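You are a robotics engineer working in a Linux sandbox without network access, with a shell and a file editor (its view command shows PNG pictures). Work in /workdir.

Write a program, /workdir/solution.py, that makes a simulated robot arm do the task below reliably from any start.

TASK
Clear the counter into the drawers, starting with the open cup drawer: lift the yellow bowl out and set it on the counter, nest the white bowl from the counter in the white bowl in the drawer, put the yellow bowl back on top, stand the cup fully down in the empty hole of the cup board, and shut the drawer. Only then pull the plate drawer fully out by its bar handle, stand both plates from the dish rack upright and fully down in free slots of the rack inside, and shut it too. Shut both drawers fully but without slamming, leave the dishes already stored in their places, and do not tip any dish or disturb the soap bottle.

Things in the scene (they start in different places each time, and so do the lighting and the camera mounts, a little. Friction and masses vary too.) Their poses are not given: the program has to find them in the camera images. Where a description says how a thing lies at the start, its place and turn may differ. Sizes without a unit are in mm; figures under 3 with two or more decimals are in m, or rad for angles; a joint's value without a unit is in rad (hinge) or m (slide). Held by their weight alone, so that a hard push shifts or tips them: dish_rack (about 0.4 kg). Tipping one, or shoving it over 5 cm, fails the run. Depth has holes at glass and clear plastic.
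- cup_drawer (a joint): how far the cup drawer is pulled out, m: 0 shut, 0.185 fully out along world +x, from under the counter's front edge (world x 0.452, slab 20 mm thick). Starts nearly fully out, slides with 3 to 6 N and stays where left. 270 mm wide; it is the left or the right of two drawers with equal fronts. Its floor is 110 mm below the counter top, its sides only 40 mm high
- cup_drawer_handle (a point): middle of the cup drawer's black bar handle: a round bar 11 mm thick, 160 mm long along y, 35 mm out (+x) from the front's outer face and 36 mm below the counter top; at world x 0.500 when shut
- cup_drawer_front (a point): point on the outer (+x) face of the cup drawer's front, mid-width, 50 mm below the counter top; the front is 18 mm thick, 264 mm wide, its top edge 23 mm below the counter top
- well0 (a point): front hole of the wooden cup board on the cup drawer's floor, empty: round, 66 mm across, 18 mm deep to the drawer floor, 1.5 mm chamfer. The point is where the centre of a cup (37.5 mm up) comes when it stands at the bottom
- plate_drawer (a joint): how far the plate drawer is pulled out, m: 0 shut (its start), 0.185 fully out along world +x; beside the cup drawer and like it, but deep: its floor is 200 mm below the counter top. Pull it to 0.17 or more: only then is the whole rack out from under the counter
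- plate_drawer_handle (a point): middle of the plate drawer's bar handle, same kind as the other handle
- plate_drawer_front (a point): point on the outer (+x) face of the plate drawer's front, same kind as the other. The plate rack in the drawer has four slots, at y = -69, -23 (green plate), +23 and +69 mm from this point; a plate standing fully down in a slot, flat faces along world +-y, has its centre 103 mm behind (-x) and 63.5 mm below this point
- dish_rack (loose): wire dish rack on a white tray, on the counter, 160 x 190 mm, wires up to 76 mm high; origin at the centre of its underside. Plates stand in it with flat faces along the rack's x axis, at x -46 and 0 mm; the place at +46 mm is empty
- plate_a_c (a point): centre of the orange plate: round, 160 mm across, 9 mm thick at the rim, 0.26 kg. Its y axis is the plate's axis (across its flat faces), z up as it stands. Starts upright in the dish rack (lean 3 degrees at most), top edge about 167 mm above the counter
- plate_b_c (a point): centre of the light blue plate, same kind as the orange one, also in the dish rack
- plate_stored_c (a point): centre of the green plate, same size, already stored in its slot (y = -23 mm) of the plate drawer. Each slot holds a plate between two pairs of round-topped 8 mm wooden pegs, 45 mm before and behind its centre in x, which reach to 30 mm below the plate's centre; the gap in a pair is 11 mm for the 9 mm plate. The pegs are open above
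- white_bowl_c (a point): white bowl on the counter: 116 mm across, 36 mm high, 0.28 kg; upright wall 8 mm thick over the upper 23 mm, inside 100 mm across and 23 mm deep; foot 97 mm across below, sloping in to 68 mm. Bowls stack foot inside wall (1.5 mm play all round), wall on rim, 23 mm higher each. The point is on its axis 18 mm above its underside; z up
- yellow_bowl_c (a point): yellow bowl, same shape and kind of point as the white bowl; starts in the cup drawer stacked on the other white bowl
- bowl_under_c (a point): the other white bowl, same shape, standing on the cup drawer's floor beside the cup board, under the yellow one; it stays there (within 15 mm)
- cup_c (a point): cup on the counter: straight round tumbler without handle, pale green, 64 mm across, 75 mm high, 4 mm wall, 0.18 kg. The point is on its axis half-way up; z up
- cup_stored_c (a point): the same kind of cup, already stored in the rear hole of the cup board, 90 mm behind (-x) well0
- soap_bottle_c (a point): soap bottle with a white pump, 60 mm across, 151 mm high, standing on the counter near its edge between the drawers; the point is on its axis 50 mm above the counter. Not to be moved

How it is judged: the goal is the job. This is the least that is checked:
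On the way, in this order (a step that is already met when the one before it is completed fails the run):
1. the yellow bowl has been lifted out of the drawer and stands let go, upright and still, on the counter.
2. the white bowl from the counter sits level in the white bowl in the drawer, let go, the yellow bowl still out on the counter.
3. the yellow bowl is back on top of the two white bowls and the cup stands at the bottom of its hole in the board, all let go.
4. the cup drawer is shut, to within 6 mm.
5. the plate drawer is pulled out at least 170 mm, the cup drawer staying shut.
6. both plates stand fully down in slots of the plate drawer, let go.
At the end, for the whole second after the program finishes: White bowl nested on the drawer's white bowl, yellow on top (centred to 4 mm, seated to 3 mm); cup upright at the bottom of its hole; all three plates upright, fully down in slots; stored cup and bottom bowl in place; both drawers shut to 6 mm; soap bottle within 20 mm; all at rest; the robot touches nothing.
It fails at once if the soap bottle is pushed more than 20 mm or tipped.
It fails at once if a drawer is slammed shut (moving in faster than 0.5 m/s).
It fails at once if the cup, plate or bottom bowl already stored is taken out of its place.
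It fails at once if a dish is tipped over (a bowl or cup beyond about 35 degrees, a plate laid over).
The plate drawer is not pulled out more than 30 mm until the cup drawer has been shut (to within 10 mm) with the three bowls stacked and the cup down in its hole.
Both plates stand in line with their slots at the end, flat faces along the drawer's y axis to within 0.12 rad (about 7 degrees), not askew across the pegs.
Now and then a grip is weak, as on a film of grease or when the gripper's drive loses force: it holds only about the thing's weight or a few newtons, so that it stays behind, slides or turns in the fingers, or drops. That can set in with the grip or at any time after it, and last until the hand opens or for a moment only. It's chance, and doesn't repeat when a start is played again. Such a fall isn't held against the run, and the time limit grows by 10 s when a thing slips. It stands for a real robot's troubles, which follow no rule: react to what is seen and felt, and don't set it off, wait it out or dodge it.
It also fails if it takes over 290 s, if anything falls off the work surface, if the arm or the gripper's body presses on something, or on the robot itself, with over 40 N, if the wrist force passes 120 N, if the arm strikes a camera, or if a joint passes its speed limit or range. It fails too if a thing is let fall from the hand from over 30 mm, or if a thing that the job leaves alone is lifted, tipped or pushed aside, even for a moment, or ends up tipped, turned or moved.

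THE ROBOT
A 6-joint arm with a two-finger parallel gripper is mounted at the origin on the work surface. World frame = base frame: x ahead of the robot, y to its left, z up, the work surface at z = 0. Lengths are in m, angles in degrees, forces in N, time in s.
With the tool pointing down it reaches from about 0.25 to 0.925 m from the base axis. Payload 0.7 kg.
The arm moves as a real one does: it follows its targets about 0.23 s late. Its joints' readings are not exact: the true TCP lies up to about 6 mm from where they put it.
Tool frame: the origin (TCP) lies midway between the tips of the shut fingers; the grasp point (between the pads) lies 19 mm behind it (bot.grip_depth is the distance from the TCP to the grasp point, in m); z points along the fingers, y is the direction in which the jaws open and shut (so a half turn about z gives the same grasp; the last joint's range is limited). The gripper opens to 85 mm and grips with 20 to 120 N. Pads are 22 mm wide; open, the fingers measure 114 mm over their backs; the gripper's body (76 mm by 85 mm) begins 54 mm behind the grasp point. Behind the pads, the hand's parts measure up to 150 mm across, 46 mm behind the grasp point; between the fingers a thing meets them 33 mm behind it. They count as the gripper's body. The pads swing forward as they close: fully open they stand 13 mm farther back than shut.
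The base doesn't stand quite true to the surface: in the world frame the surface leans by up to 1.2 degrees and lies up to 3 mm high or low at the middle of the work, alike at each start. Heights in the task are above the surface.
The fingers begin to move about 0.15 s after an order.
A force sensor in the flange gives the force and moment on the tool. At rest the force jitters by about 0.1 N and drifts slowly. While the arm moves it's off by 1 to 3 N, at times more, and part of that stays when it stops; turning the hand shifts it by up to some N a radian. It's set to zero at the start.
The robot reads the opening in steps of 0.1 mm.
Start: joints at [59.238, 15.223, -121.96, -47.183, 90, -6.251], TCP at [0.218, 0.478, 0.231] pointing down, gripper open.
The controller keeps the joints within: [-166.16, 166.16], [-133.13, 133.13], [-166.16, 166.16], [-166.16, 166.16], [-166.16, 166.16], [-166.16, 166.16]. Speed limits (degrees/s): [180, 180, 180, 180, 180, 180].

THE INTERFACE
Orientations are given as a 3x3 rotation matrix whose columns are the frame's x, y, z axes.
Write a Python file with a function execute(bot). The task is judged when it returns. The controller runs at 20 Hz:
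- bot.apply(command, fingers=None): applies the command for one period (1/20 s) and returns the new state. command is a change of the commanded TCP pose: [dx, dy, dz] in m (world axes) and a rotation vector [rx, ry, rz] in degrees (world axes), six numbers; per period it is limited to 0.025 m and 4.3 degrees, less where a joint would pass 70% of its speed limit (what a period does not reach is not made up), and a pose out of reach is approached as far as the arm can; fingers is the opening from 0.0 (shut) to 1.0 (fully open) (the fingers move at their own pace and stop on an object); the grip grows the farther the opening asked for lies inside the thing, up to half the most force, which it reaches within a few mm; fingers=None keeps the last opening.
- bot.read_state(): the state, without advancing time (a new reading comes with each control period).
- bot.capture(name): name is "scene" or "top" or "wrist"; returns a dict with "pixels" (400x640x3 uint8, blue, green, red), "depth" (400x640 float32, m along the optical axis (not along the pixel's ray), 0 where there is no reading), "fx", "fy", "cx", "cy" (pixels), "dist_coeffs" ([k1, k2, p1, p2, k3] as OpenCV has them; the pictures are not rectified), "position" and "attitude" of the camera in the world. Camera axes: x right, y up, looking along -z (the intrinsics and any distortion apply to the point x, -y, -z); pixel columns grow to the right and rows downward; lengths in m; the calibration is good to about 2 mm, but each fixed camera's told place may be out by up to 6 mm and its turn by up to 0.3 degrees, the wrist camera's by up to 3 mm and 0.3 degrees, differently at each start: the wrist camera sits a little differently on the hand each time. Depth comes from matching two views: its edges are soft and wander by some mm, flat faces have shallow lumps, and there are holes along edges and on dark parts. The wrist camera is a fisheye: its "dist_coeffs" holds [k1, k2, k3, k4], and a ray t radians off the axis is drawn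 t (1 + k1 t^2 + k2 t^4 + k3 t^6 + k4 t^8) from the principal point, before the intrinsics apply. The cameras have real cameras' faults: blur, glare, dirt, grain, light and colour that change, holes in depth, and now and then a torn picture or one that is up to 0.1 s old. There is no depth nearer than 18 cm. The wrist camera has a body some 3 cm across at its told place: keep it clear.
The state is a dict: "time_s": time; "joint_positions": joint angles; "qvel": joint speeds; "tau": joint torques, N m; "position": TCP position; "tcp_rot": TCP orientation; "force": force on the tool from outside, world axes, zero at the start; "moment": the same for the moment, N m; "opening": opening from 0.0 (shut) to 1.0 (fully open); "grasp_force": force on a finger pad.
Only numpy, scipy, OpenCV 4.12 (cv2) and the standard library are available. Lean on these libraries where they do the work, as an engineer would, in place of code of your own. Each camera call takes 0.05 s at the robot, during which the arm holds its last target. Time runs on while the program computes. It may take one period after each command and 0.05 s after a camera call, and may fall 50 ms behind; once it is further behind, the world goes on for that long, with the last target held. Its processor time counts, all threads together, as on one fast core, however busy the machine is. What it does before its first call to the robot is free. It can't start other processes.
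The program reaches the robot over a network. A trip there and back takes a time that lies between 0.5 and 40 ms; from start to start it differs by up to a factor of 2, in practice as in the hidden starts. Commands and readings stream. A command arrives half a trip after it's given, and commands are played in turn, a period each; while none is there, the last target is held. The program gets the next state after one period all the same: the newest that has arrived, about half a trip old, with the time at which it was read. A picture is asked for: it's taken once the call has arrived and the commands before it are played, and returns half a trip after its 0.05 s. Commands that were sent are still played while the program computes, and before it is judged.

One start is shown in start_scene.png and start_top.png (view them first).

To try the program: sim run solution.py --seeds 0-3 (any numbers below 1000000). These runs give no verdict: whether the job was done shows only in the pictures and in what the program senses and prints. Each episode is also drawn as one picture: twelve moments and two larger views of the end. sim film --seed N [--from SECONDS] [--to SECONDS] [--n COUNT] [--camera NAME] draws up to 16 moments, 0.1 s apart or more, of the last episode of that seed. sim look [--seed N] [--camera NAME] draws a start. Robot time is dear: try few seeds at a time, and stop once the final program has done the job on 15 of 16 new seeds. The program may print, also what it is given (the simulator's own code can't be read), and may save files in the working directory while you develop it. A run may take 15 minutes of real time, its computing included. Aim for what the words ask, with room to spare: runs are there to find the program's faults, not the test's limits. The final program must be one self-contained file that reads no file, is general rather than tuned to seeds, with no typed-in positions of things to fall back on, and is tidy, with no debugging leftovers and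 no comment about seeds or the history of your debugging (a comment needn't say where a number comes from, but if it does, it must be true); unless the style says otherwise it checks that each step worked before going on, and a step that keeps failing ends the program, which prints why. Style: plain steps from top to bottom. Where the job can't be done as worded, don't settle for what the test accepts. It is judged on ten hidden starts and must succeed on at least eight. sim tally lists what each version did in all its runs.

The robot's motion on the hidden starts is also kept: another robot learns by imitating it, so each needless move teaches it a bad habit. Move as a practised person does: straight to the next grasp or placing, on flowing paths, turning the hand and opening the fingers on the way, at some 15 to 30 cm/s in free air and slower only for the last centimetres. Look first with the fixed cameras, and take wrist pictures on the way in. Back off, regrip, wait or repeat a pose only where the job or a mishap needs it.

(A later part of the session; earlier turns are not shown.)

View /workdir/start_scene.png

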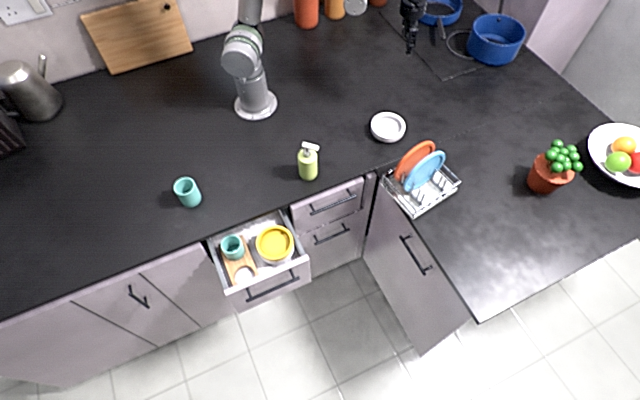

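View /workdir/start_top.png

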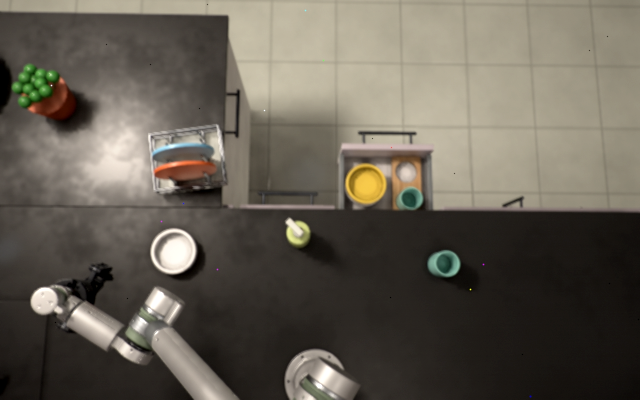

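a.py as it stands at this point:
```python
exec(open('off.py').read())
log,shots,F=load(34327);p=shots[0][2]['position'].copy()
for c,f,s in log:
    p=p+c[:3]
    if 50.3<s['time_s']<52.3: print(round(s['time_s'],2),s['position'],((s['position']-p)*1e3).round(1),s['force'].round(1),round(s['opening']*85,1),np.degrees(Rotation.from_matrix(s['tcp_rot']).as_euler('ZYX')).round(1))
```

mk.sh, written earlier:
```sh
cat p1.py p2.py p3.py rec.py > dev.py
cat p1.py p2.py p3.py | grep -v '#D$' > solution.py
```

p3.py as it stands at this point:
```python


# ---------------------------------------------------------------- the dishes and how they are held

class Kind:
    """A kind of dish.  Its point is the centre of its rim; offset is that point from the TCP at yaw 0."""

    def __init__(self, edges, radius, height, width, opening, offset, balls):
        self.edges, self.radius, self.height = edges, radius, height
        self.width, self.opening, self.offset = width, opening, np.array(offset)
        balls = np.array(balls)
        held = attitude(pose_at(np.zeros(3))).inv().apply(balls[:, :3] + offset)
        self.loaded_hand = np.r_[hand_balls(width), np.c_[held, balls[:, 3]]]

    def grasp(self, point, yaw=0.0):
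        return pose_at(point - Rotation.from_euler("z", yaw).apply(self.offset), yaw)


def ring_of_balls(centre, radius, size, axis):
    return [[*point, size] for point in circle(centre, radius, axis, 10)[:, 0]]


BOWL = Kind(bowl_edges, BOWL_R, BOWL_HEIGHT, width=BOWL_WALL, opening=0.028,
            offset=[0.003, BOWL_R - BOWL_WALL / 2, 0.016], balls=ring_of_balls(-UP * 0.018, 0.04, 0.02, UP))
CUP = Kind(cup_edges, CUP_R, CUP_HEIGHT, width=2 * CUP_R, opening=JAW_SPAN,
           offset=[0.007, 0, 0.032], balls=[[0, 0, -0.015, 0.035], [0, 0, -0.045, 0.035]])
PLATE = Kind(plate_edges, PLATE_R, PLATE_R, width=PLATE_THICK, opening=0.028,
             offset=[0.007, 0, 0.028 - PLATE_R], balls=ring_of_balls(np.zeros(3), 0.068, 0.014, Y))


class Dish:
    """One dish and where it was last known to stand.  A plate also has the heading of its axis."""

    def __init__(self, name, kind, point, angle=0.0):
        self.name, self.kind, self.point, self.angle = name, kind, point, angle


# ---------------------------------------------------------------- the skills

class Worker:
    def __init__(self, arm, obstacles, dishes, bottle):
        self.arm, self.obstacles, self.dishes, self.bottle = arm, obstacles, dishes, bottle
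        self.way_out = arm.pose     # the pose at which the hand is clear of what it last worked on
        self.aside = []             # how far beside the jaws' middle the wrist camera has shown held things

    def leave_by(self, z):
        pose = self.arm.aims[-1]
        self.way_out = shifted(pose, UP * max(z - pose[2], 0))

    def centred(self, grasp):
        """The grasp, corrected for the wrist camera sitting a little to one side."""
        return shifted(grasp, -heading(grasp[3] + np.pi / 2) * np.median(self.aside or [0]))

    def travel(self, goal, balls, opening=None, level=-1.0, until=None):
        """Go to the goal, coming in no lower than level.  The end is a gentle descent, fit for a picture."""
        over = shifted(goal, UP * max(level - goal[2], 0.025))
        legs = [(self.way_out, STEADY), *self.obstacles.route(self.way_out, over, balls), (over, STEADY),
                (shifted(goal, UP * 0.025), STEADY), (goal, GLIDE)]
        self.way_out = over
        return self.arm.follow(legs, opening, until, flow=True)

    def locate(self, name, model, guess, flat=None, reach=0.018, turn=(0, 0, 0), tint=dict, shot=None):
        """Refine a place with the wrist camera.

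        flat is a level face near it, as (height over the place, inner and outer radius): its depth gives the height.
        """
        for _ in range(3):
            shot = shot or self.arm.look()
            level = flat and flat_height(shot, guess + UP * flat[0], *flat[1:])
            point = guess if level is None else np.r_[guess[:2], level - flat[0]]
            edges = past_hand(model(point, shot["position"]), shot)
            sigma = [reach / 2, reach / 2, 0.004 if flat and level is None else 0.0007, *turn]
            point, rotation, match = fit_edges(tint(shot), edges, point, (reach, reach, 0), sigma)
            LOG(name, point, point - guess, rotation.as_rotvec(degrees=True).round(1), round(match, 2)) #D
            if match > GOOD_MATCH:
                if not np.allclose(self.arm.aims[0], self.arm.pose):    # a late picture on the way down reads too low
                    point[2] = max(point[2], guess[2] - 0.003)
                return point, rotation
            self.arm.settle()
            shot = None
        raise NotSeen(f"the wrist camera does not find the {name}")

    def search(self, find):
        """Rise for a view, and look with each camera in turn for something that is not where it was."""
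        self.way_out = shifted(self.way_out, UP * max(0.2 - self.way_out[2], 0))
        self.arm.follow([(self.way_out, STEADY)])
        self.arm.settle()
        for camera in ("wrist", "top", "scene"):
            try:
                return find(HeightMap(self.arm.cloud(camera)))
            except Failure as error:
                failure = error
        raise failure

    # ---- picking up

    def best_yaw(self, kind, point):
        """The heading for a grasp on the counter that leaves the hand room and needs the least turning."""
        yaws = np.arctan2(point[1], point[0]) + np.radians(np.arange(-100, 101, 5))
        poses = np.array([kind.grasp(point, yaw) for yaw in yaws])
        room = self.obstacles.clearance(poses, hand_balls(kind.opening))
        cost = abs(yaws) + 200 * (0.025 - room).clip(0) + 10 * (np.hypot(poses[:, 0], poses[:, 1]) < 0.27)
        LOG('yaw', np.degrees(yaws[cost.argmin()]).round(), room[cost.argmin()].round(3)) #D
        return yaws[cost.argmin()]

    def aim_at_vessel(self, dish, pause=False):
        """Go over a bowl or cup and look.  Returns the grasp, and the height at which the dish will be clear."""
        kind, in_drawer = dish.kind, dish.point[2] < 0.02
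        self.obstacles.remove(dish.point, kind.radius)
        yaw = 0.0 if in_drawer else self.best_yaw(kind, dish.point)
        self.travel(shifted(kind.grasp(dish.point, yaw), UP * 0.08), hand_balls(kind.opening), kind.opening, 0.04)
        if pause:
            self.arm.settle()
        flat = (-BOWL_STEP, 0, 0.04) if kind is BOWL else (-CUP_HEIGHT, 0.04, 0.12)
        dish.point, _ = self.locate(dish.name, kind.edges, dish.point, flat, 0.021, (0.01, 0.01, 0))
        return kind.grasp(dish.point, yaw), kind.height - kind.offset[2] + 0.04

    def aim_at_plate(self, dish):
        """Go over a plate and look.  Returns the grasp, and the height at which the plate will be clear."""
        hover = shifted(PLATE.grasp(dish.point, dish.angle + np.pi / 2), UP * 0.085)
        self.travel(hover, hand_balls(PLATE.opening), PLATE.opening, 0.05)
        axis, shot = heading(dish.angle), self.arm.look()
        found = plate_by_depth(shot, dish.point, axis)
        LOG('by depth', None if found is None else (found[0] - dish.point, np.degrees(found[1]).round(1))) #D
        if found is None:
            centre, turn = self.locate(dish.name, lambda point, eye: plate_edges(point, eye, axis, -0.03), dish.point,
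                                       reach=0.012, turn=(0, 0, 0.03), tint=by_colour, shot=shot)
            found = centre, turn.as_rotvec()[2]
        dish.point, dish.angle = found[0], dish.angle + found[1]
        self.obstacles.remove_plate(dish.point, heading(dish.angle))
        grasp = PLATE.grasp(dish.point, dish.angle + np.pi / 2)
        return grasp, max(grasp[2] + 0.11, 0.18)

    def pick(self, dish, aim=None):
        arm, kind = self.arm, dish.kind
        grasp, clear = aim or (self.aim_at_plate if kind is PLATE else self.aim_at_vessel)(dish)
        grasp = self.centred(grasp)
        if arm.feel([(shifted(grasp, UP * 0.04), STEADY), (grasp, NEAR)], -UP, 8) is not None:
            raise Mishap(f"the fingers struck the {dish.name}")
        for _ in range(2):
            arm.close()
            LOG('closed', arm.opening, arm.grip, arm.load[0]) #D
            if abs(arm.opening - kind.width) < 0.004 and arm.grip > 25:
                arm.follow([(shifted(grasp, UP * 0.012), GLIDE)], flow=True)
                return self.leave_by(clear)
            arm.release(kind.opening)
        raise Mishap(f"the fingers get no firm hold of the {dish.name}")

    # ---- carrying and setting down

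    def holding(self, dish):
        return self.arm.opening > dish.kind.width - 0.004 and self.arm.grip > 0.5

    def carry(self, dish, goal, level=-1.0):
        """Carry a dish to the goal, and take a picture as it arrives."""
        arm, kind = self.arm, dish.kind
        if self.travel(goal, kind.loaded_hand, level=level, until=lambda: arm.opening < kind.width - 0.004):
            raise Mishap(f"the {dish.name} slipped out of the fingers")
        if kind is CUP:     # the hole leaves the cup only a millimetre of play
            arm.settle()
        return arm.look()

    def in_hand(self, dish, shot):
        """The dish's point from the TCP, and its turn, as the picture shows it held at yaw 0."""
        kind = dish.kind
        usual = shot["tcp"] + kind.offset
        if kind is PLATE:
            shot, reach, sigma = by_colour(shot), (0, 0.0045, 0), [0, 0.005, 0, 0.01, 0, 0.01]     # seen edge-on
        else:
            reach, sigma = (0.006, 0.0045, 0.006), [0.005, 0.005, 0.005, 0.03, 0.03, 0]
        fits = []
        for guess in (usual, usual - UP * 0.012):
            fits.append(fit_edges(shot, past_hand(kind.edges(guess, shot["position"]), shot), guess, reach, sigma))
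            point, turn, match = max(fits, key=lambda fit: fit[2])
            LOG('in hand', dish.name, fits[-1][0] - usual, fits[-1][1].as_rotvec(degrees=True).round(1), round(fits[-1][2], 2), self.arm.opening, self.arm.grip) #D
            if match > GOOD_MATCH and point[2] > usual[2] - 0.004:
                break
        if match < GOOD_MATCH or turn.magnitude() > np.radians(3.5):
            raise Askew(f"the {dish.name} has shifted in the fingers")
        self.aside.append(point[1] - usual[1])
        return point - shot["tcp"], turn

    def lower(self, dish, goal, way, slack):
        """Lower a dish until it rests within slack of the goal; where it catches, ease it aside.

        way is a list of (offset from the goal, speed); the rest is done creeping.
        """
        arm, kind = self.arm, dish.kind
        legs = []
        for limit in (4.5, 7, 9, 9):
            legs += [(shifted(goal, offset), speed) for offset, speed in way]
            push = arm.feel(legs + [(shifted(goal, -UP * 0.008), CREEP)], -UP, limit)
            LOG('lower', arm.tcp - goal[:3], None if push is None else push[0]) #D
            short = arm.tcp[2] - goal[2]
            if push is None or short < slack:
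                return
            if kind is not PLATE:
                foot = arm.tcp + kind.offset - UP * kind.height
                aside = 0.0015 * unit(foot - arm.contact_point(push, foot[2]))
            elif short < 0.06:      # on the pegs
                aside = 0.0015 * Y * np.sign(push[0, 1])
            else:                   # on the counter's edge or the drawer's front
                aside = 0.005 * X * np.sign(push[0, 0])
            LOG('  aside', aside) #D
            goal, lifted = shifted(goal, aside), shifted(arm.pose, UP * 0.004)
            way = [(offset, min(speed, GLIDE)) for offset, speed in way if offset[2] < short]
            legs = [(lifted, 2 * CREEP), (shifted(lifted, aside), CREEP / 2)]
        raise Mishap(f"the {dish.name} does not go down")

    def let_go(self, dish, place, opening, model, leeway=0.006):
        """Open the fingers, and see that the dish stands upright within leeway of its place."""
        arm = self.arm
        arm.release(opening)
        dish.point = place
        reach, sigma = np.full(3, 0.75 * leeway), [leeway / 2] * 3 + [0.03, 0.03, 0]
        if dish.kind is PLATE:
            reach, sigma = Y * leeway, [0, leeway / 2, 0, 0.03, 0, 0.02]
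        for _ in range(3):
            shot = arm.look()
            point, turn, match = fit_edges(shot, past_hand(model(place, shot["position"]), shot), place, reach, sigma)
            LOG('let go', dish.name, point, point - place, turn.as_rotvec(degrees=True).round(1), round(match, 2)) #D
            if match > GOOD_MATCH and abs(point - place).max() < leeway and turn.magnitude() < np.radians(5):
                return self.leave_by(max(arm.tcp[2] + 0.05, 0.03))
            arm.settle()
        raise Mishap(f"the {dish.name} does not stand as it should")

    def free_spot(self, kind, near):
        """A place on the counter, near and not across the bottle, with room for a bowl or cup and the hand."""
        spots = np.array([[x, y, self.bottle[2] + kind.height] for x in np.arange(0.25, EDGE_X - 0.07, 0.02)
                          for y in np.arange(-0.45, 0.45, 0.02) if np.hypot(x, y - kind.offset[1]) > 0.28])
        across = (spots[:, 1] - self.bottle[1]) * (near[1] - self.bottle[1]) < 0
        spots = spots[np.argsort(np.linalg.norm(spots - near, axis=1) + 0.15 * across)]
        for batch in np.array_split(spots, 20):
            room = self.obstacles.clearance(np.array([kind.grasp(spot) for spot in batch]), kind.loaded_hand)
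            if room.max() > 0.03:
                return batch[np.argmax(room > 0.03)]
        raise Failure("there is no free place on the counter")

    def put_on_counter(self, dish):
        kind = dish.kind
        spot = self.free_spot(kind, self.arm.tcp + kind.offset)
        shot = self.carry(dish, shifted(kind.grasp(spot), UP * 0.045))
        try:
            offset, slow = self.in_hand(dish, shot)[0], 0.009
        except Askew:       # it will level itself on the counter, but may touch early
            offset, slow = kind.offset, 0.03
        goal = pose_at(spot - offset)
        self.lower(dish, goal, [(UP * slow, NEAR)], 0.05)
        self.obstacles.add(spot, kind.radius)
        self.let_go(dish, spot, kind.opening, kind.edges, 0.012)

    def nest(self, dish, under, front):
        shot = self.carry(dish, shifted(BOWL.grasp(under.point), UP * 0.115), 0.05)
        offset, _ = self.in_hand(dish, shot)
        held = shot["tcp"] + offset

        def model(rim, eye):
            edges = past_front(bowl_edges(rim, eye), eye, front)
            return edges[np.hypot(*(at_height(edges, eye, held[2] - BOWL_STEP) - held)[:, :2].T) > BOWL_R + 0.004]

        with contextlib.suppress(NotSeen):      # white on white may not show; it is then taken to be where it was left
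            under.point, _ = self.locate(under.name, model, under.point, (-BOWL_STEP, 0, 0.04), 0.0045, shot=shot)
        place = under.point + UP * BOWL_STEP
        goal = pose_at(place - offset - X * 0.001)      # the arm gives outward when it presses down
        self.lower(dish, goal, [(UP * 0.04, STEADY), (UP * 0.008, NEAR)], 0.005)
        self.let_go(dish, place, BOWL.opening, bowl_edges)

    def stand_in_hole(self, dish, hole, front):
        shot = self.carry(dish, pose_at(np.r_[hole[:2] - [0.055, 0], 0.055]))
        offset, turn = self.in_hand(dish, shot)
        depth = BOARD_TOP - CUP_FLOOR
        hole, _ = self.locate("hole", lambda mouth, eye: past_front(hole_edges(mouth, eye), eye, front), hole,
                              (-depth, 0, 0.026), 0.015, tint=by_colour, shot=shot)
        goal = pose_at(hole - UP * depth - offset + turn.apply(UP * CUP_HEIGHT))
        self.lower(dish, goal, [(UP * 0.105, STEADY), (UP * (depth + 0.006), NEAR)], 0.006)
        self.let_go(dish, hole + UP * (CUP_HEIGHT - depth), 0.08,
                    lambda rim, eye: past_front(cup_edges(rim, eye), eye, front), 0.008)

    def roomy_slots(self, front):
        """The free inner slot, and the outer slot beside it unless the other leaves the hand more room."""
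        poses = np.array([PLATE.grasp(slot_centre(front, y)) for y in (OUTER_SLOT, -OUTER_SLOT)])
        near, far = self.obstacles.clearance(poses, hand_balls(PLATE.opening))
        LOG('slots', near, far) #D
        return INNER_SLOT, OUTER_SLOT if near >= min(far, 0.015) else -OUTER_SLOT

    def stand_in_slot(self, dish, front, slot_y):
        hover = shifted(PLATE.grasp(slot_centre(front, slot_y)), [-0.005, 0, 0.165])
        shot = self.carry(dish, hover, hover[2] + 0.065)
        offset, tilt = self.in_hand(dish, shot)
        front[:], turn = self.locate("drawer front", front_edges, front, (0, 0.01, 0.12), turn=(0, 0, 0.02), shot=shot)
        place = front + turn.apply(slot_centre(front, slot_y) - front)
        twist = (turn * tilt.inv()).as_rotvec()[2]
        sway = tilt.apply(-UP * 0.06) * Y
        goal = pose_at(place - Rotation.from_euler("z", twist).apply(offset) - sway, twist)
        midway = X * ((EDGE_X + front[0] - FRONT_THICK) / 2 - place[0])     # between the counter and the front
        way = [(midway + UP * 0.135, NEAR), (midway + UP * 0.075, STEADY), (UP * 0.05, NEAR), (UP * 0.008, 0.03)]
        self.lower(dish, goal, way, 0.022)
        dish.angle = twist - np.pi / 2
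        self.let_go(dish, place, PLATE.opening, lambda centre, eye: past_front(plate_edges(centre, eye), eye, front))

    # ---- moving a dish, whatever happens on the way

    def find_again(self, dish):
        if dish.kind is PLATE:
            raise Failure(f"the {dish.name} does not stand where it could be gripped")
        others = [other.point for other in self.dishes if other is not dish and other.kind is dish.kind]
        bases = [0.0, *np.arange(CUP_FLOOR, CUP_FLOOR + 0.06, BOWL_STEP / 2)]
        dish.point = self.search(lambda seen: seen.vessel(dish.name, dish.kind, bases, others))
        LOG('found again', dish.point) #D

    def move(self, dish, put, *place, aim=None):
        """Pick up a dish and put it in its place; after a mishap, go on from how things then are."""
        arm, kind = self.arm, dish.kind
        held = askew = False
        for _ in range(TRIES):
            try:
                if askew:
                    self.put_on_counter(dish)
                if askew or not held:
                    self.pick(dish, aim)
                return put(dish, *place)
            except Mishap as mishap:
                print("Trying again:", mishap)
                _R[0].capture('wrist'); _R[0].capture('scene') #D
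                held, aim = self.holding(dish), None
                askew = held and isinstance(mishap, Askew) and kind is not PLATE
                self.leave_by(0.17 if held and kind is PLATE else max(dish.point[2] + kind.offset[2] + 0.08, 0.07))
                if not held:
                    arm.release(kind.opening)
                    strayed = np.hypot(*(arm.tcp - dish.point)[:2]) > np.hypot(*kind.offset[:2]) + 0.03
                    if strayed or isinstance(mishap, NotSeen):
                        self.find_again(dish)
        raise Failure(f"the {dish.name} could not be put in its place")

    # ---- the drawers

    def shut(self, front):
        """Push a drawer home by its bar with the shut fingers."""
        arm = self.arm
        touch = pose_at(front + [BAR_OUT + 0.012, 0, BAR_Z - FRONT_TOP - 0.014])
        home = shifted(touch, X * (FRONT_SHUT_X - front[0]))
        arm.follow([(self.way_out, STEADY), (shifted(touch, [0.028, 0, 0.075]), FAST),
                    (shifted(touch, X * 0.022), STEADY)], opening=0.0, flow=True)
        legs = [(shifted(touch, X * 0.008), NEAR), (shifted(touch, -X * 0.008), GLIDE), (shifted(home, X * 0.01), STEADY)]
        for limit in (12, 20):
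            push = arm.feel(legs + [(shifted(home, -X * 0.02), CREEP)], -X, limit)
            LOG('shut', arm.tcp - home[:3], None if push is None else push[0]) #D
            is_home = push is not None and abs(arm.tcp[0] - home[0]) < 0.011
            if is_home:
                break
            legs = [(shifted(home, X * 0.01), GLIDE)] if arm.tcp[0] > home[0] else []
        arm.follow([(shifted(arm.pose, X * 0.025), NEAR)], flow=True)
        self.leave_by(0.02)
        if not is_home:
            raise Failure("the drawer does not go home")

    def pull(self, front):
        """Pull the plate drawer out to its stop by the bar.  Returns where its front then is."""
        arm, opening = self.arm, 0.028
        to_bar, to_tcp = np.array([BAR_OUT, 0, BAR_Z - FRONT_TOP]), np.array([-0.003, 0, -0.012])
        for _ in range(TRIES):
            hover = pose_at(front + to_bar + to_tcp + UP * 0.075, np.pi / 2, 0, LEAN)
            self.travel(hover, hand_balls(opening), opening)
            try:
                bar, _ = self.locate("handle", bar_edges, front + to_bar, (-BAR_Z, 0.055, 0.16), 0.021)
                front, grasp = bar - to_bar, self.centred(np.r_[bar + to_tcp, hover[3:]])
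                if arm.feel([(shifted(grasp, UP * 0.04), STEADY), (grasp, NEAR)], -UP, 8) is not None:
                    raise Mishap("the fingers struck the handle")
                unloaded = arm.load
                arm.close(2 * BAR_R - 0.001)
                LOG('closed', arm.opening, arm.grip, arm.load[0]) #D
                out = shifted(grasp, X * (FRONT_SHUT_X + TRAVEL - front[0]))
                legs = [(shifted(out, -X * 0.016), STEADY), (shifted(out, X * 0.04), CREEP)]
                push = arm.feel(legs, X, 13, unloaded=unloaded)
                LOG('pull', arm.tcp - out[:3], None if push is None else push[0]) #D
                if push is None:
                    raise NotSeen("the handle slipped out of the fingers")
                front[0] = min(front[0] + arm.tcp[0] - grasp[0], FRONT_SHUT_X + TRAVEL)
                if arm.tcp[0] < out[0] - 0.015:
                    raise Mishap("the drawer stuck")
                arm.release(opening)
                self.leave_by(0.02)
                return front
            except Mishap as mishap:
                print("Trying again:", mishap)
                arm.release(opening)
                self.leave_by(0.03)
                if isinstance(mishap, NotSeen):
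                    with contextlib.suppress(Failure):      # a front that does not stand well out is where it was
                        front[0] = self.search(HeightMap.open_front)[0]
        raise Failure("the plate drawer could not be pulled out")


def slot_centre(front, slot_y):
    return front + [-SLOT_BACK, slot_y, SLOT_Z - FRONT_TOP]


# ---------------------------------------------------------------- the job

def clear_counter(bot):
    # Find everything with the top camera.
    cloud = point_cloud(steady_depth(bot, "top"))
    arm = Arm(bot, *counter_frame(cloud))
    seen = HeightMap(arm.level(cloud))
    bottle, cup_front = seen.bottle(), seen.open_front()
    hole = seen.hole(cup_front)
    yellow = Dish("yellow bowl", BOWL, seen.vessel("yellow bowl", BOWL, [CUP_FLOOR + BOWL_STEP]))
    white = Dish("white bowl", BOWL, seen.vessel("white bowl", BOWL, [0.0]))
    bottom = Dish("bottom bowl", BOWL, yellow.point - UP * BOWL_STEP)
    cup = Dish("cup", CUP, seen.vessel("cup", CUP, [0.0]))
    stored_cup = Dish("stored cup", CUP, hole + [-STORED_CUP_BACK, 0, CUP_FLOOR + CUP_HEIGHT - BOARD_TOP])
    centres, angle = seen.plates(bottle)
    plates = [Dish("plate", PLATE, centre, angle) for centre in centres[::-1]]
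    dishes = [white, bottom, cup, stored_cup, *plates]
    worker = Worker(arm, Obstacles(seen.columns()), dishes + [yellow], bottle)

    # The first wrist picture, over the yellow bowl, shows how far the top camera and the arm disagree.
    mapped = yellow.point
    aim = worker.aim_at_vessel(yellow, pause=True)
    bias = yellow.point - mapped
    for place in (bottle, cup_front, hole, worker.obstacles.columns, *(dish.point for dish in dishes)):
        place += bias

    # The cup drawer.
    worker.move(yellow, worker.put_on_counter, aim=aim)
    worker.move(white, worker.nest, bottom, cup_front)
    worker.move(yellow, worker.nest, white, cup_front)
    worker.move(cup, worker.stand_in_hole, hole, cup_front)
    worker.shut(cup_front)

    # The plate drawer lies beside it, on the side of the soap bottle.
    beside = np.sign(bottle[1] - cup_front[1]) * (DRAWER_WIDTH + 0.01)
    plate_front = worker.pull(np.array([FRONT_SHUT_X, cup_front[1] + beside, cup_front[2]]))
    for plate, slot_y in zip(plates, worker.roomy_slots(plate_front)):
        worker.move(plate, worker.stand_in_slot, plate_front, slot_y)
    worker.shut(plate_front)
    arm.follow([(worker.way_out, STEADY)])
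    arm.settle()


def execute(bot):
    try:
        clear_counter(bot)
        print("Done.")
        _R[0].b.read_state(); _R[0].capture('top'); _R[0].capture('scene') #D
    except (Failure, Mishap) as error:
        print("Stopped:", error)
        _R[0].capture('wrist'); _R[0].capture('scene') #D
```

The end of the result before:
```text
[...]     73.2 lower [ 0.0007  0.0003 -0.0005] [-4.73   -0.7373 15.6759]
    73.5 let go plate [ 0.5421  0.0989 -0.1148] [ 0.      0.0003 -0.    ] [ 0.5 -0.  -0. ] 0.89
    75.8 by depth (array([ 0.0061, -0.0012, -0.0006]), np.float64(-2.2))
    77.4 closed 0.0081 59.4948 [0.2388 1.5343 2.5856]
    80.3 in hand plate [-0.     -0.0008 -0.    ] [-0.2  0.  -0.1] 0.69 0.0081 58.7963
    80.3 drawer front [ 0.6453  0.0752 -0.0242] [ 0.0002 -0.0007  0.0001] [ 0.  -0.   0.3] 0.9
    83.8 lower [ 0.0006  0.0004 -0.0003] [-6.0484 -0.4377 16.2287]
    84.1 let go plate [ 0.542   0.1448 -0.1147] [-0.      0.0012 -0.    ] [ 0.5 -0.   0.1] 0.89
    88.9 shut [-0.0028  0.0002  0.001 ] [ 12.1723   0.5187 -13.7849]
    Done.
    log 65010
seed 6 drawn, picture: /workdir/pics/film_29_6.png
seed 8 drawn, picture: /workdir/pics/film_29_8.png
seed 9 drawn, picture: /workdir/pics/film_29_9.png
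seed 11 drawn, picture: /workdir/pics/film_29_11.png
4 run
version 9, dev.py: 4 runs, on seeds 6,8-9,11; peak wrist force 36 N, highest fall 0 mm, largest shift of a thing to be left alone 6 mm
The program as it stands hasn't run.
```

```bash
cd /workdir; cat > a.py <<'E'
exec(open('off.py').read())
for k,a,b in ((65010,15,18.6),(65010,34.2,35.8),(13725,20.6,22.4),(13725,61.8,63)):
    print(k);last=None
    for c,f,s in load(k)[0]:
        v=(round(s['opening']*85,1),round(s['grasp_force']/2))
        if a<s['time_s']<b and v!=last: print('  %.2f'%s['time_s'],s['position'].round(3),v[0],round(s['grasp_force'],1),s['force'].round(1));last=v
E
python3 a.py
```

View /workdir/pics/film_29_11.png

```text
65010
  15.04 [0.348 0.341 0.013] 7.3 57.6 [-0.5  1.7  2.6]
  15.99 [0.368 0.282 0.073] 7.3 50.2 [ 0.4  1.6 -1.3]
  16.04 [0.372 0.27  0.077] 6.7 59.3 [ 0.   2.2 -3.1]
65010
  34.23 [ 0.37  -0.226  0.019] 7.1 49.8 [-0.5  0.4  3.7]
  34.28 [ 0.37  -0.226  0.019] 7.8 33.1 [-0.7  1.6  3.2]
  34.33 [ 0.37  -0.226  0.019] 7.8 31.1 [-0.6  1.7  3.2]
  34.38 [ 0.37  -0.226  0.019] 7.8 30.9 [-0.8  1.8  2.9]
  34.43 [ 0.369 -0.226  0.019] 7.9 30.8 [0.4 0.1 4.8]
  34.53 [ 0.368 -0.225  0.021] 7.9 25.9 [ 0.1  1.2 -0.5]
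  34.58 [ 0.368 -0.224  0.023] 7.9 21.6 [ 0.4  1.3 -1. ]
  34.63 [ 0.367 -0.224  0.027] 7.8 15.7 [ 0.1  1.1 -0.9]
  34.68 [ 0.367 -0.224  0.031] 7.0 22.8 [-0.4  1.7 -0.5]
  34.73 [ 0.367 -0.224  0.035] 6.4 29.3 [-0.9  2.6 -1.9]
  34.78 [ 0.368 -0.224  0.041] 5.2 29.8 [-0.6  1.5 -0.9]
  34.83 [ 0.372 -0.224  0.046] 0.3 0.0 [-0.7  0.7  1.2]
  34.98 [ 0.393 -0.222  0.057] 0.0 0.0 [1.3 1.4 1.2]
  35.13 [ 0.405 -0.22   0.061] 5.9 0.0 [-0.1  1.8  0.5]
  35.18 [ 0.407 -0.219  0.061] 13.3 0.0 [-0.1  1.7  0.7]
  35.23 [ 0.408 -0.219  0.062] 20.7 0.0 [-0.3  1.7  0.4]
  35.28 [ 0.409 -0.218  0.062] 27.2 0.0 [0.2 1.4 0.9]
  35.33 [ 0.41  -0.218  0.062] 28.0 0.0 [-0.2  1.3  0.4]
13725
  20.61 [ 0.369 -0.185  0.017] 7.1 57.0 [0.8 4.9 3.6]
  21.36 [ 0.412 -0.19   0.059] 6.4 66.6 [ 0.1  8.3 -0.1]
13725
  61.82 [0.518 0.331 0.129] 8.2 59.6 [1.  0.8 2.3]
  62.02 [0.518 0.33  0.129] 8.6 25.1 [1.1 1.  1.4]
  62.07 [0.518 0.33  0.129] 8.9 9.4 [1.4 1.  1.4]
  62.12 [0.518 0.33  0.128] 8.9 8.0 [2.8 0.6 1.5]
  62.17 [0.516 0.329 0.129] 9.0 7.5 [ 2.8 -0.4 -0.5]
  62.22 [0.515 0.328 0.132] 9.0 5.6 [ 2.2 -0.9 -0.4]
  62.27 [0.515 0.328 0.138] 9.0 3.4 [ 1.  -0.6 -0.4]
  62.32 [0.516 0.328 0.146] 8.9 3.8 [ 1.7 -0.4 -0. ]
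  62.37 [0.517 0.329 0.154] 8.7 6.5 [ 1.6 -0.7 -0.2]
  62.42 [0.517 0.329 0.162] 7.8 7.1 [ 1.6 -0.3  0.1]
  62.47 [0.517 0.329 0.171] 0.8 0.0 [1.8 0.  0.6]
  62.62 [0.518 0.329 0.197] 0.0 0.0 [1.3 0.4 1.7]
  62.77 [0.518 0.33  0.208] 5.9 0.0 [ 1.4 -0.1  1.4]
  62.83 [0.518 0.33  0.21 ] 13.3 0.0 [1.3 0.2 1.6]
  62.88 [0.518 0.33  0.211] 20.7 0.0 [ 1.2 -0.3  1.4]
  62.92 [0.518 0.33  0.211] 27.2 0.0 [ 1.5 -0.6  1.1]
  62.98 [0.518 0.33  0.212] 28.0 0.0 [ 1.4 -0.6  0.7]
```

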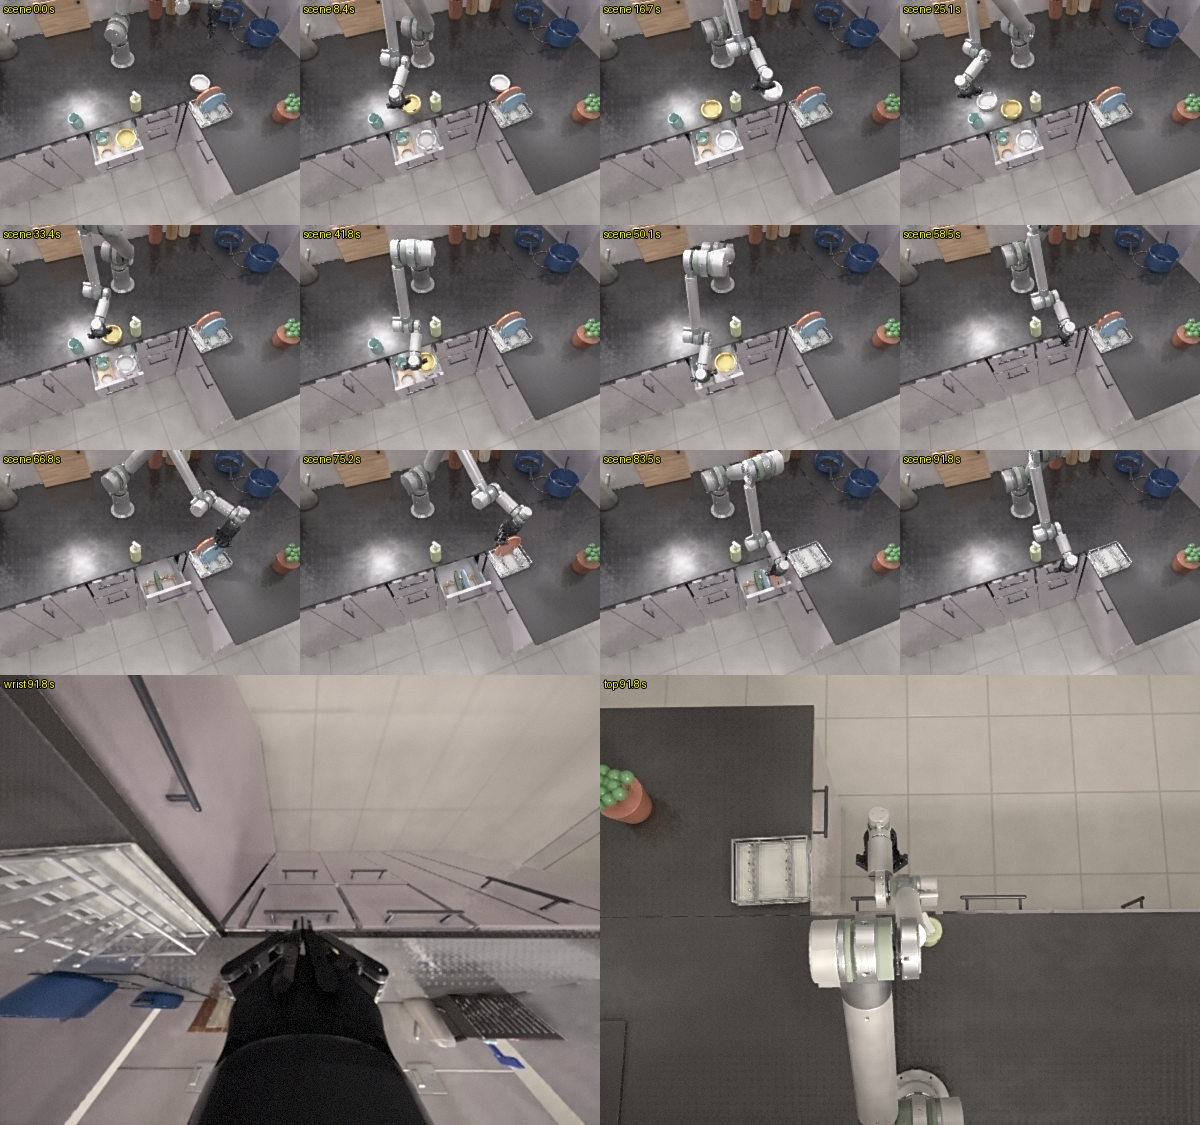

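```bash
cd /workdir; python3 - <<'E'
s=open('p3.py').read()
def rep(a,b):
    global s
    assert a in s,a
    s=s.replace(a,b)
rep('''                arm.follow([(shifted(grasp, UP * 0.012), GLIDE)], flow=True)
''','''                self.grasp = grasp
                arm.follow([(shifted(grasp, UP * 0.012), GLIDE)], flow=True)
''')
rep("arm.grip > 25:","arm.grip > FIRM_GRIP:")
rep('''        self.aside = [] ''','''        self.grasp = None           # the pose at which the last dish was gripped
        self.aside = [] ''')
rep('''        arm, kind = self.arm, dish.kind
        if self.travel(goal, kind.loaded_hand, level=level, until=lambda: arm.opening < kind.width - 0.004):
            raise Mishap(f"the {dish.name} slipped out of the fingers")
''','''        arm, kind = self.arm, dish.kind
        grips = [arm.grip]

        def slipping():
            grips.append(arm.grip)
            still_over_its_place = np.hypot(*(arm.pose - self.grasp)[:2]) < 0.002
            return arm.opening < kind.width - 0.004 or (still_over_its_place and max(grips[-2:]) < FIRM_GRIP)

        if self.travel(goal, kind.loaded_hand, level=level, until=slipping):
            if self.holding(dish):
                arm.feel([(self.grasp, GLIDE)], -UP, 5)
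                arm.release(kind.opening)
            raise Mishap(f"the grip on the {dish.name} gave way")
''')
rep('''        return self.arm.opening > dish.kind.width - 0.004 and self.arm.grip > 0.5''','''        return abs(self.arm.opening - dish.kind.width) < 0.004 and self.arm.grip > 0.5''')
a=s.index("    def in_hand(");b=s.index("    def lower(")
s=s[:a]+'''    def vessel_in_hand(self, dish, shot):
        """A bowl's or the cup's rim from the TCP, and its turn, as the picture shows it held at yaw 0."""
        kind = dish.kind
        usual = shot["tcp"] + kind.offset
        fits = []
        for slid in (0, 0.009, 0.018):
            guess = usual - UP * slid
            edges = past_hand(kind.edges(guess, shot["position"]), shot)
            fits.append(fit_edges(shot, edges, guess, (0.006, 0.0045, 0.0045), [0.005, 0.005, 0.005, 0.03, 0.03, 0]))
            LOG('in hand', dish.name, fits[-1][0] - usual, fits[-1][1].as_rotvec(degrees=True).round(1), round(fits[-1][2], 2), self.arm.opening, self.arm.grip) #D
            if fits[-1][2] > 0.7:
                break
        point, turn, match = max(fits, key=lambda fit: fit[2])
        if match < GOOD_MATCH or turn.magnitude() > np.radians(3.5):
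            raise Askew(f"the {dish.name} has shifted in the fingers")
        self.aside.append(point[1] - usual[1])
        return point - shot["tcp"], turn

    def plate_in_hand(self, shot):
        """The same for a plate.  It is seen edge-on, and the pads keep it true, so this only refines its sideways place."""
        usual = shot["tcp"] + PLATE.offset + Y * np.median(self.aside or [0])
        edges = past_hand(plate_edges(usual, shot["position"], lowest=0.0), shot)
        point, turn, match = fit_edges(by_colour(shot), edges, usual, (0, 0.0015, 0), [0, 0.001, 0, 0.005, 0, 0.005])
        LOG('in hand plate', point - usual, turn.as_rotvec(degrees=True).round(1), round(match, 2), self.arm.opening, self.arm.grip) #D
        return (point - shot["tcp"], turn) if match > GOOD_MATCH else (usual - shot["tcp"], Rotation.identity())

'''+s[b:]
rep("offset, tilt = self.in_hand(dish, shot)","offset, tilt = self.plate_in_hand(shot)")
s=s.replace("self.in_hand(","self.vessel_in_hand(")
rep("askew = held and isinstance(mishap, Askew) and kind is not PLATE","askew = held and isinstance(mishap, Askew)")
rep('''                    if strayed or isinstance(mishap, NotSeen):
                        self.find_again(dish)''','''                    if strayed or isinstance(mishap, NotSeen):
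                        self.find_again(dish, *place)''')
rep('''    def find_again(self, dish):
        if dish.kind is PLATE:
            raise Failure(f"the {dish.name} does not stand where it could be gripped")
''','''    def find_again(self, dish, *place):
        if dish.kind is PLATE:      # it can only be gripped again where it stands upright: in the rack or in its slot
            slot = slot_centre(*place)
            if np.hypot(*(self.arm.tcp - slot)[:2]) < 0.05:
                dish.point, dish.angle = slot, -np.pi / 2
            return
''')
open('p3.py','w').write(s)
s=open('p1.py').read()
s=s.replace("TRIES = 5","FIRM_GRIP = 40                              # N on a pad; a sound grip gives 55 or more\nTRIES = 5");open('p1.py','w').write(s)
E
cat > inj.py <<'E'

_I={'n':0,'cond':None,'left':0}
_carry=Worker.carry;_apply=Rec.apply
def carry(self,dish,goal,level=-1.0):
    _I['n']+=1;n=_I['n'];p0=_R[0].read_state()['position'].copy()
    far=lambda d:(lambda p:np.hypot(*(p-p0)[:2])>d)
    near=lambda d:(lambda p:np.linalg.norm(p-goal[:3])<d)
    _I['cond']=PLAN(far,near).get(n)
    return _carry(self,dish,goal,level)
def apply(s,c,fingers=None):
    if _I['cond'] and _I['cond'](s.b.read_state()['position']): _I['cond']=None;_I['left']=7;_I['o']=min(1,s.b.read_state()['opening']+.15);LOG('INJECT',s.b.read_state()['position'])
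    if _I['left']>0:
        _I['left']-=1;fingers=_I['o'] if _I['left']>3 else 0.0
    return _apply(s,c,fingers)
Worker.carry=carry;Rec.apply=apply
E
sh mk.sh; cat dev.py inj.py > dev2.py; echo "PLAN=lambda far,near:{1:near(.05),3:far(.02),6:far(.01)}" >> dev2.py; sim run dev2.py --seeds 10,2 > o.txt; cat o.txt | grep -vE "arc|yaw" | cut -c1-130; sim tally | tail -2
```

```text
seed 10: ran (107.07 s, 1.51 s of it while the program computed)
  peaks (forces smoothed over 0.04 s; joint_speed as a share of its limit): {'wrist_N': 34.53, 'joint_speed': 0.52}
  printed:
    3.5 yellow bowl [ 0.5301  0.1451 -0.0564] [-0.0049 -0.0019 -0.0054] [-0.6 -0.   0. ] 0.74
    5.2 closed 0.0071 55.9966 [0.2487 1.589  1.0334]
    7.0 INJECT [0.4028 0.0929 0.079 ]
    7.3 in hand yellow bowl [ 0.0028  0.0013 -0.0002] [-0.2  1.1  0. ] 0.36 0.0193 0.0
    7.3 in hand yellow bowl [ 0.0069 -0.0038 -0.0145] [0.1 1.8 0. ] 0.39 0.0193 0.0
    7.4 in hand yellow bowl [ 0.0052  0.0007 -0.0223] [ 0.6 -0.2 -0. ] 0.4 0.0193 0.0
    10.6 lower [ 0.0007  0.0006 -0.0027] [-3.1396 -0.5953 14.7212]
    11.0 let go yellow bowl [0.3711 0.1424 0.0204] [ 0.0011 -0.0076 -0.0102] [-0.8  0.5 -0. ] 0.34
    11.1 let go yellow bowl [0.3618 0.1405 0.0371] [-0.0082 -0.0095  0.0065] [-0.6  1.7  0. ] 0.42
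    11.3 let go yellow bowl [0.3661 0.1412 0.0405] [-0.0039 -0.0088  0.0099] [-0. -0.  0.] 0.34
    Trying again: the yellow bowl does not stand as it should
    12.7 yellow bowl [0.3748 0.1277 0.0321] [ 0.0048 -0.0223  0.0015] [-0.3  0.5  0. ] 0.33
    13.3 yellow bowl [0.3762 0.1278 0.0317] [ 0.0062 -0.0222  0.0011] [-0.3  0.1 -0. ] 0.34
    13.4 yellow bowl [0.3769 0.1273 0.0317] [ 0.0069 -0.0227  0.0011] [-0.5 -0.4  0. ] 0.35
    Trying again: the wrist camera does not find the yellow bowl
    15.5 found again [0.373 0.12  0.036]
    16.4 yellow bowl [0.3743 0.1189 0.0321] [ 0.0013 -0.0011 -0.0039] [-0.   0.4  0. ] 0.85
    18.0 closed 0.0071 57.7367 [-0.104   0.8514  2.2751]
    19.2 in hand yellow bowl [-0.0022  0.0021 -0.0024] [-0.8  0.1 -0. ] 0.79 0.0071 57.7417
    20.7 lower [0.0011 0.0003 0.0002] [-1.7131 -1.5823 11.2962]
    21.0 let go yellow bowl [0.3717 0.1506 0.0317] [0.0017 0.0006 0.0011] [-0.3  0.3 -0. ] 0.82
    23.8 white bowl [ 0.3492 -0.299   0.0332] [0.0021 0.0058 0.0026] [ 0.1 -0.1  0. ] 0.65
    25.4 closed 0.007 56.1658 [0.4259 1.3067 2.0661]
    Trying again: the grip on the white bowl gave way
    28.1 white bowl [ 0.3519 -0.3177  0.0324] [ 0.0027 -0.0187 -0.0008] [-0.2  0.1 -0. ] 0.79
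    29.8 closed 0.0071 56.3819 [0.762  1.2152 0.4916]
    32.9 in hand white bowl [-0.0003  0.0018 -0.0003] [ 0.1  0.4 -0. ] 0.57 0.0071 56.2798
    32.9 in hand white bowl [-0.003   0.0052 -0.0041] [ 1.   0.5 -0. ] 0.51 0.0071 56.2798
    33.0 in hand white bowl [-0.0019  0.0054 -0.013 ] [0.3 1.4 0. ] 0.58 0.0071 56.2798
    33.0 bottom bowl [ 0.5301  0.1467 -0.0791] [-0.      0.0016  0.0003] [ 0.  0. -0.] 0.65
    35.2 lower [ 0.0001  0.0003 -0.007 ] None
    35.5 let go white bowl [ 0.5303  0.1454 -0.0564] [ 0.0002 -0.0014 -0.0003] [-0.3  0.5 -0. ] 0.74
    37.3 yellow bowl [0.3725 0.1506 0.0317] [0.0025 0.0006 0.0011] [-0.1  0.3  0. ] 0.81
    39.0 closed 0.0071 57.1526 [0.7265 1.4814 2.4848]
    40.6 in hand yellow bowl [-0.0019  0.002  -0.0065] [-2.3  4.4 -0. ] 0.87 0.0064 64.5871
    Trying again: the yellow bowl has shifted in the fingers
    41.6 INJECT [0.5116 0.0927 0.116 ]
    Trying again: the grip on the yellow bowl gave way
    43.2    flat 30
    43.2 yellow bowl [0.3941 0.1717 0.02  ] [ 0.0216  0.0211 -0.0117] [-0.6  0.  -0. ] 0.41
    43.9    flat 37
    43.9 yellow bowl [0.395  0.1701 0.0201] [ 0.0225  0.0195 -0.0116] [-0.1  0.2  0. ] 0.44
    44.1    flat 29
    44.1 yellow bowl [0.3705 0.1666 0.0204] [-0.002   0.016  -0.0114] [0.4 0.  0. ] 0.39
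    Trying again: the wrist camera does not find the yellow bowl
    46.0 found again [ 0.523  0.144 -0.028]
    47.4 yellow bowl [ 0.5233  0.1426 -0.0279] [ 0.0003 -0.0014  0.0001] [ 0.2  0.8 -0. ] 0.69
    49.1 closed 0.0069 55.1506 [ 1.0629  1.9412 -0.1211]
    50.5 in hand yellow bowl [-0.0003  0.0001 -0.0008] [ 0.4 -0.6 -0. ] 0.49 0.0069 55.2077
    50.5 in hand yellow bowl [-0.0016  0.0016 -0.0033] [ 1.1 -0.9  0. ] 0.52 0.0069 55.2077
    50.5 in hand yellow bowl [-0.0018  0.0043 -0.0104] [-0.3 -0.1 -0. ] 0.48 0.0069 55.2077
    50.5 white bowl [ 0.533   0.1422 -0.0563] [ 0.0029 -0.0045 -0.0002] [ 0. -0.  0.] 0.5
    52.1 lower [0.0005 0.0003 0.0019] [-0.5686 -0.3295  4.8289]
    52.4 let go yellow bowl [ 0.5311  0.1426 -0.0334] [-0.0019  0.0004 -0.0001] [-0.4  0.2 -0. ] 0.75
    54.4 cup [0.3423 0.2749 0.0693] [-0.0019  0.0007 -0.0003] [ 0.1 -0.4  0. ] 0.88
    56.1 closed 0.063 61.8206 [-0.9592  0.4337 19.0634]
    58.8 in hand cup [-0.0001  0.0025 -0.0012] [-0.3 -0.6 -0. ] 0.71 0.0629 65.8059
    58.8 hole [ 0.5757  0.0186 -0.0976] [ 0.0006  0.0024 -0.0002] [0. 0. 0.] 0.83
    62.2 lower [ 0.0012  0.0004 -0.    ] [-2.0349  0.9459 10.4193]
    62.5 let go cup [ 0.5753  0.0192 -0.0413] [-0.0004  0.0007 -0.0008] [-0.1  0.4  0. ] 0.88
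    67.1 shut [-0.0033  0.0003  0.0008] [ 10.6202   0.3699 -11.9492]
    69.7 handle [ 0.4954 -0.2072 -0.04  ] [-0.0046 -0.0093  0.0014] [-0.  0. -0.] 0.96
    71.2 closed 0.0103 15.9785 [-0.6639  4.5131  5.1058]
    73.7 pull [-0.006   0.0001 -0.0002] [-14.4232   2.5096  13.58  ]
    73.9 slots 0.07 0.07
    77.5 by depth (array([ 0.0008, -0.0014, -0.0027]), np.float64(0.0))
    79.1 closed 0.0081 60.1655 [ 0.2876 -1.9505  1.1369]
    83.0 in hand plate [-0.     -0.0005  0.    ] [-0.1  0.  -0. ] 0.81 0.0081 59.5987
    83.0 drawer front [ 0.6466 -0.2036 -0.0288] [ 0.0026  0.0036 -0.0018] [-0.  -0.   0.2] 0.87
    86.3 lower [0.0005 0.0002 0.0011] [-5.1092  1.0589 14.3653]
    86.6 let go plate [ 0.5435 -0.1804 -0.1193] [-0.      0.0006  0.    ] [-0.1  0.   0.1] 1.0
    90.2 by depth (array([-0.0012, -0.0019, -0.0026]), np.float64(-0.6))
    91.8 closed 0.0081 59.5452 [-0.3546 -1.6133  2.8846]
    95.5 in hand plate [-0.     -0.0003  0.    ] [ 0.1  0.  -0. ] 0.95 0.0081 58.9436
    95.6 drawer front [ 0.6465 -0.2038 -0.0284] [-0.0001 -0.0002  0.0004] [ 0.  -0.   0.1] 0.96
    98.9 lower [ 0.0002 -0.0003  0.0004] [-3.5866 -0.1747  9.6457]
    99.2 let go plate [ 0.5435 -0.1356 -0.1189] [-0.     -0.0007 -0.    ] [-0.1 -0.   0.1] 0.94
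    104.0 shut [-0.0028  0.0003  0.0008] [ 13.3297   0.0084 -13.1793]
    Done.
    log 97692
seed 2: ran (78.63 s, 1.66 s of it while the program computed)
  peaks (forces smoothed over 0.04 s; joint_speed as a share of its limit): {'wrist_N': 29.28, 'joint_speed': 0.36}
  printed:
    4.5 yellow bowl [ 0.5302 -0.1435 -0.0604] [-0.0108  0.0035 -0.0094] [-0.1  0.   0. ] 0.78
    6.3 closed 0.0073 57.3939 [-1.6735 -0.7708  1.5622]
    8.2 INJECT [ 0.3678 -0.1701  0.083 ]
    8.5 in hand yellow bowl [ 0.0028  0.0014 -0.0018] [0.1 1.3 0. ] 0.44 0.0194 0.0
    8.5 in hand yellow bowl [ 0.0068 -0.0042 -0.0133] [-0.2  1.3  0. ] 0.43 0.0194 0.0
    8.6 in hand yellow bowl [ 0.004  -0.0001 -0.0223] [-0.2 -0.   0. ] 0.44 0.0194 0.0
    11.7 lower [ 0.0005 -0.0002 -0.0025] [-3.2971  3.2545 17.8282]
    12.2 let go yellow bowl [ 0.321  -0.1195  0.0182] [-0.009  -0.0095 -0.0083] [-0.6  1.3 -0. ] 0.42
    12.4 let go yellow bowl [ 0.3208 -0.118   0.0343] [-0.0092 -0.008   0.0077] [-1.9  2.4  0. ] 0.43
    12.5 let go yellow bowl [ 0.3198 -0.1187  0.0338] [-0.0102 -0.0087  0.0072] [-0.8  2.3 -0. ] 0.4
    Trying again: the yellow bowl does not stand as it should
    14.1 yellow bowl [ 0.3319 -0.1333  0.0298] [ 0.0019 -0.0233  0.0033] [-0.2  0.   0. ] 0.36
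    14.7 yellow bowl [ 0.3269 -0.1305  0.0293] [-0.0031 -0.0205  0.0027] [ 0. -0.  0.] 0.29
    14.8 yellow bowl [ 0.327  -0.1306  0.0297] [-0.003  -0.0206  0.0032] [-0.3  0.1 -0. ] 0.32
    Trying again: the wrist camera does not find the yellow bowl
    16.8 found again [ 0.331 -0.141  0.036]
    17.7 yellow bowl [ 0.332  -0.1411  0.0288] [ 0.001  -0.0001 -0.0072] [0.1 0.1 0. ] 0.81
    19.4 closed 0.0068 57.5028 [-2.1192 -0.4189 -0.0936]
    20.8 in hand yellow bowl [-0.0003  0.0004 -0.0062] [-0.2  0.   0. ] 0.85 0.0068 57.5146
    22.3 lower [ 0.0008 -0.0007 -0.0001] [-2.7905 -1.0343 14.6991]
    22.6 let go yellow bowl [ 0.3091 -0.1102  0.0284] [-0.0009 -0.0002  0.0018] [-0.4  0.6 -0. ] 0.74
    24.2 white bowl [ 0.3601 -0.2738  0.0276] [0.001  0.0017 0.001 ] [-0.1  0.2  0. ] 0.77
    25.8 closed 0.0073 57.5679 [-1.6124 -1.2598 -0.2545]
    26.7 INJECT [ 0.3702 -0.3121  0.0601]
    Trying again: the grip on the white bowl gave way
    29.6 found again [ 0.427 -0.231  0.036]
    30.6 white bowl [ 0.4285 -0.2299  0.0273] [ 0.0015  0.0011 -0.0087] [-0.1 -0.2  0. ] 0.76
    32.3 closed 0.0066 57.6901 [-1.8362 -0.9763  0.8809]
    33.8 in hand white bowl [-0.0023  0.001  -0.0085] [0.  0.4 0. ] 0.88 0.0066 57.7127
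    33.8 bottom bowl [ 0.5303 -0.1438 -0.0826] [ 0.0001 -0.0003  0.0008] [0. 0. 0.] 0.72
    35.8 lower [ 0.0015  0.0001 -0.0031] [-2.2314 -0.6953 10.7322]
    36.1 let go white bowl [ 0.5321 -0.1447 -0.0599] [ 0.0018 -0.0008 -0.0003] [-0.  -0.3 -0. ] 0.79
    38.1 yellow bowl [ 0.3097 -0.1109  0.0284] [-0.0003 -0.0009  0.0018] [-0.  -0.1  0. ] 0.82
    39.8 closed 0.0073 57.7556 [-1.0266 -2.083   1.7013]
    41.6 in hand yellow bowl [-0.0006  0.0001 -0.0008] [-0.7  0.7  0. ] 0.83 0.0073 57.5902
    41.6 white bowl [ 0.5328 -0.1449 -0.0599] [ 0.0025 -0.0011 -0.0003] [ 0. -0.  0.] 0.62
    43.4 lower [ 0.0015  0.0003 -0.0007] [-1.3168  0.1494  8.8875]
    43.7 let go yellow bowl [ 0.533  -0.1446 -0.0371] [ 0.0002  0.0003 -0.0002] [-0.5  0.6 -0. ] 0.65
    47.0 cup [0.3885 0.3575 0.0653] [-0.0036 -0.0059 -0.0003] [-0.2  0.1 -0. ] 0.92
    48.7 closed 0.0623 63.2719 [-3.9258 -2.3493 12.0258]
    49.6 INJECT [0.3826 0.3491 0.0844]
    Trying again: the grip on the cup gave way
    52.1 found again [0.583 0.339 0.075]
    53.6 cup [0.5965 0.3414 0.0666] [ 0.0135  0.0024 -0.0084] [-0.5  0.1  0. ] 0.45
    54.4 cup [0.5944 0.3413 0.0671] [ 0.0114  0.0023 -0.0079] [ 0.6 -0.3 -0. ] 0.49
    56.6 closed 0.0027 58.8562 [-2.6887 -1.6099  6.1093]
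    57.7 closed 0.0027 58.8317 [-0.2341 -1.2386  3.2278]
    Trying again: the fingers get no firm hold of the cup
    59.9 cup [0.606  0.3312 0.0655] [ 0.0116 -0.0102 -0.0017] [ 0.3 -0.8 -0. ] 0.4
    60.6 cup [0.6056 0.3412 0.0664] [ 0.0112 -0.0002 -0.0008] [-0.5  0.   0. ] 0.47
    62.7 closed 0.0 0.0 [-1.0099 -0.8688  0.3662]
    63.8 closed 0.0 0.0 [-0.8084 -1.062   0.0237]
    Trying again: the fingers get no firm hold of the cup
    66.5 cup [0.6062 0.3591 0.0655] [ 0.0006  0.018  -0.0008] [ 0.  -0.3  0. ] 0.37
    67.1 cup [0.6065 0.3627 0.065 ] [ 0.0009  0.0215 -0.0013] [-1.2 -0.2  0. ] 0.38
    67.2 cup [0.6069 0.3534 0.0656] [ 0.0013  0.0123 -0.0007] [-0.2 -0.1  0. ] 0.54
    69.2 closed 0.002 58.8371 [-1.2567 -2.2774  1.1675]
    70.4 closed 0.002 58.8802 [-1.7803 -2.4679  2.4625]
    Trying again: the fingers get no firm hold of the cup
    72.5 cup [0.6074 0.3741 0.0668] [0.0005 0.0207 0.0012] [ 0.1  1.  -0. ] 0.42
    73.2 cup [0.6151 0.3741 0.0655] [ 0.0082  0.0206 -0.0001] [ 0.1  0.3 -0. ] 0.54
    75.2 closed 0.0026 58.8294 [-2.1339 -2.9654  3.8861]
    76.4 closed 0.0027 58.8132 [-2.3477 -2.7385  3.7125]
    Trying again: the fingers get no firm hold of the cup
    Stopped: the cup could not be put in its place
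    log 11072
seed 2 drawn, picture: /workdir/pics/film_31_2.png
seed 10 drawn, picture: /workdir/pics/film_31_10.png
2 run
version 10, dev2.py: 2 runs, on seeds 2,10; peak wrist force 34 N, highest fall 653 mm, largest shift of a thing to be left alone 15 mm
The program as it stands hasn't run.
```

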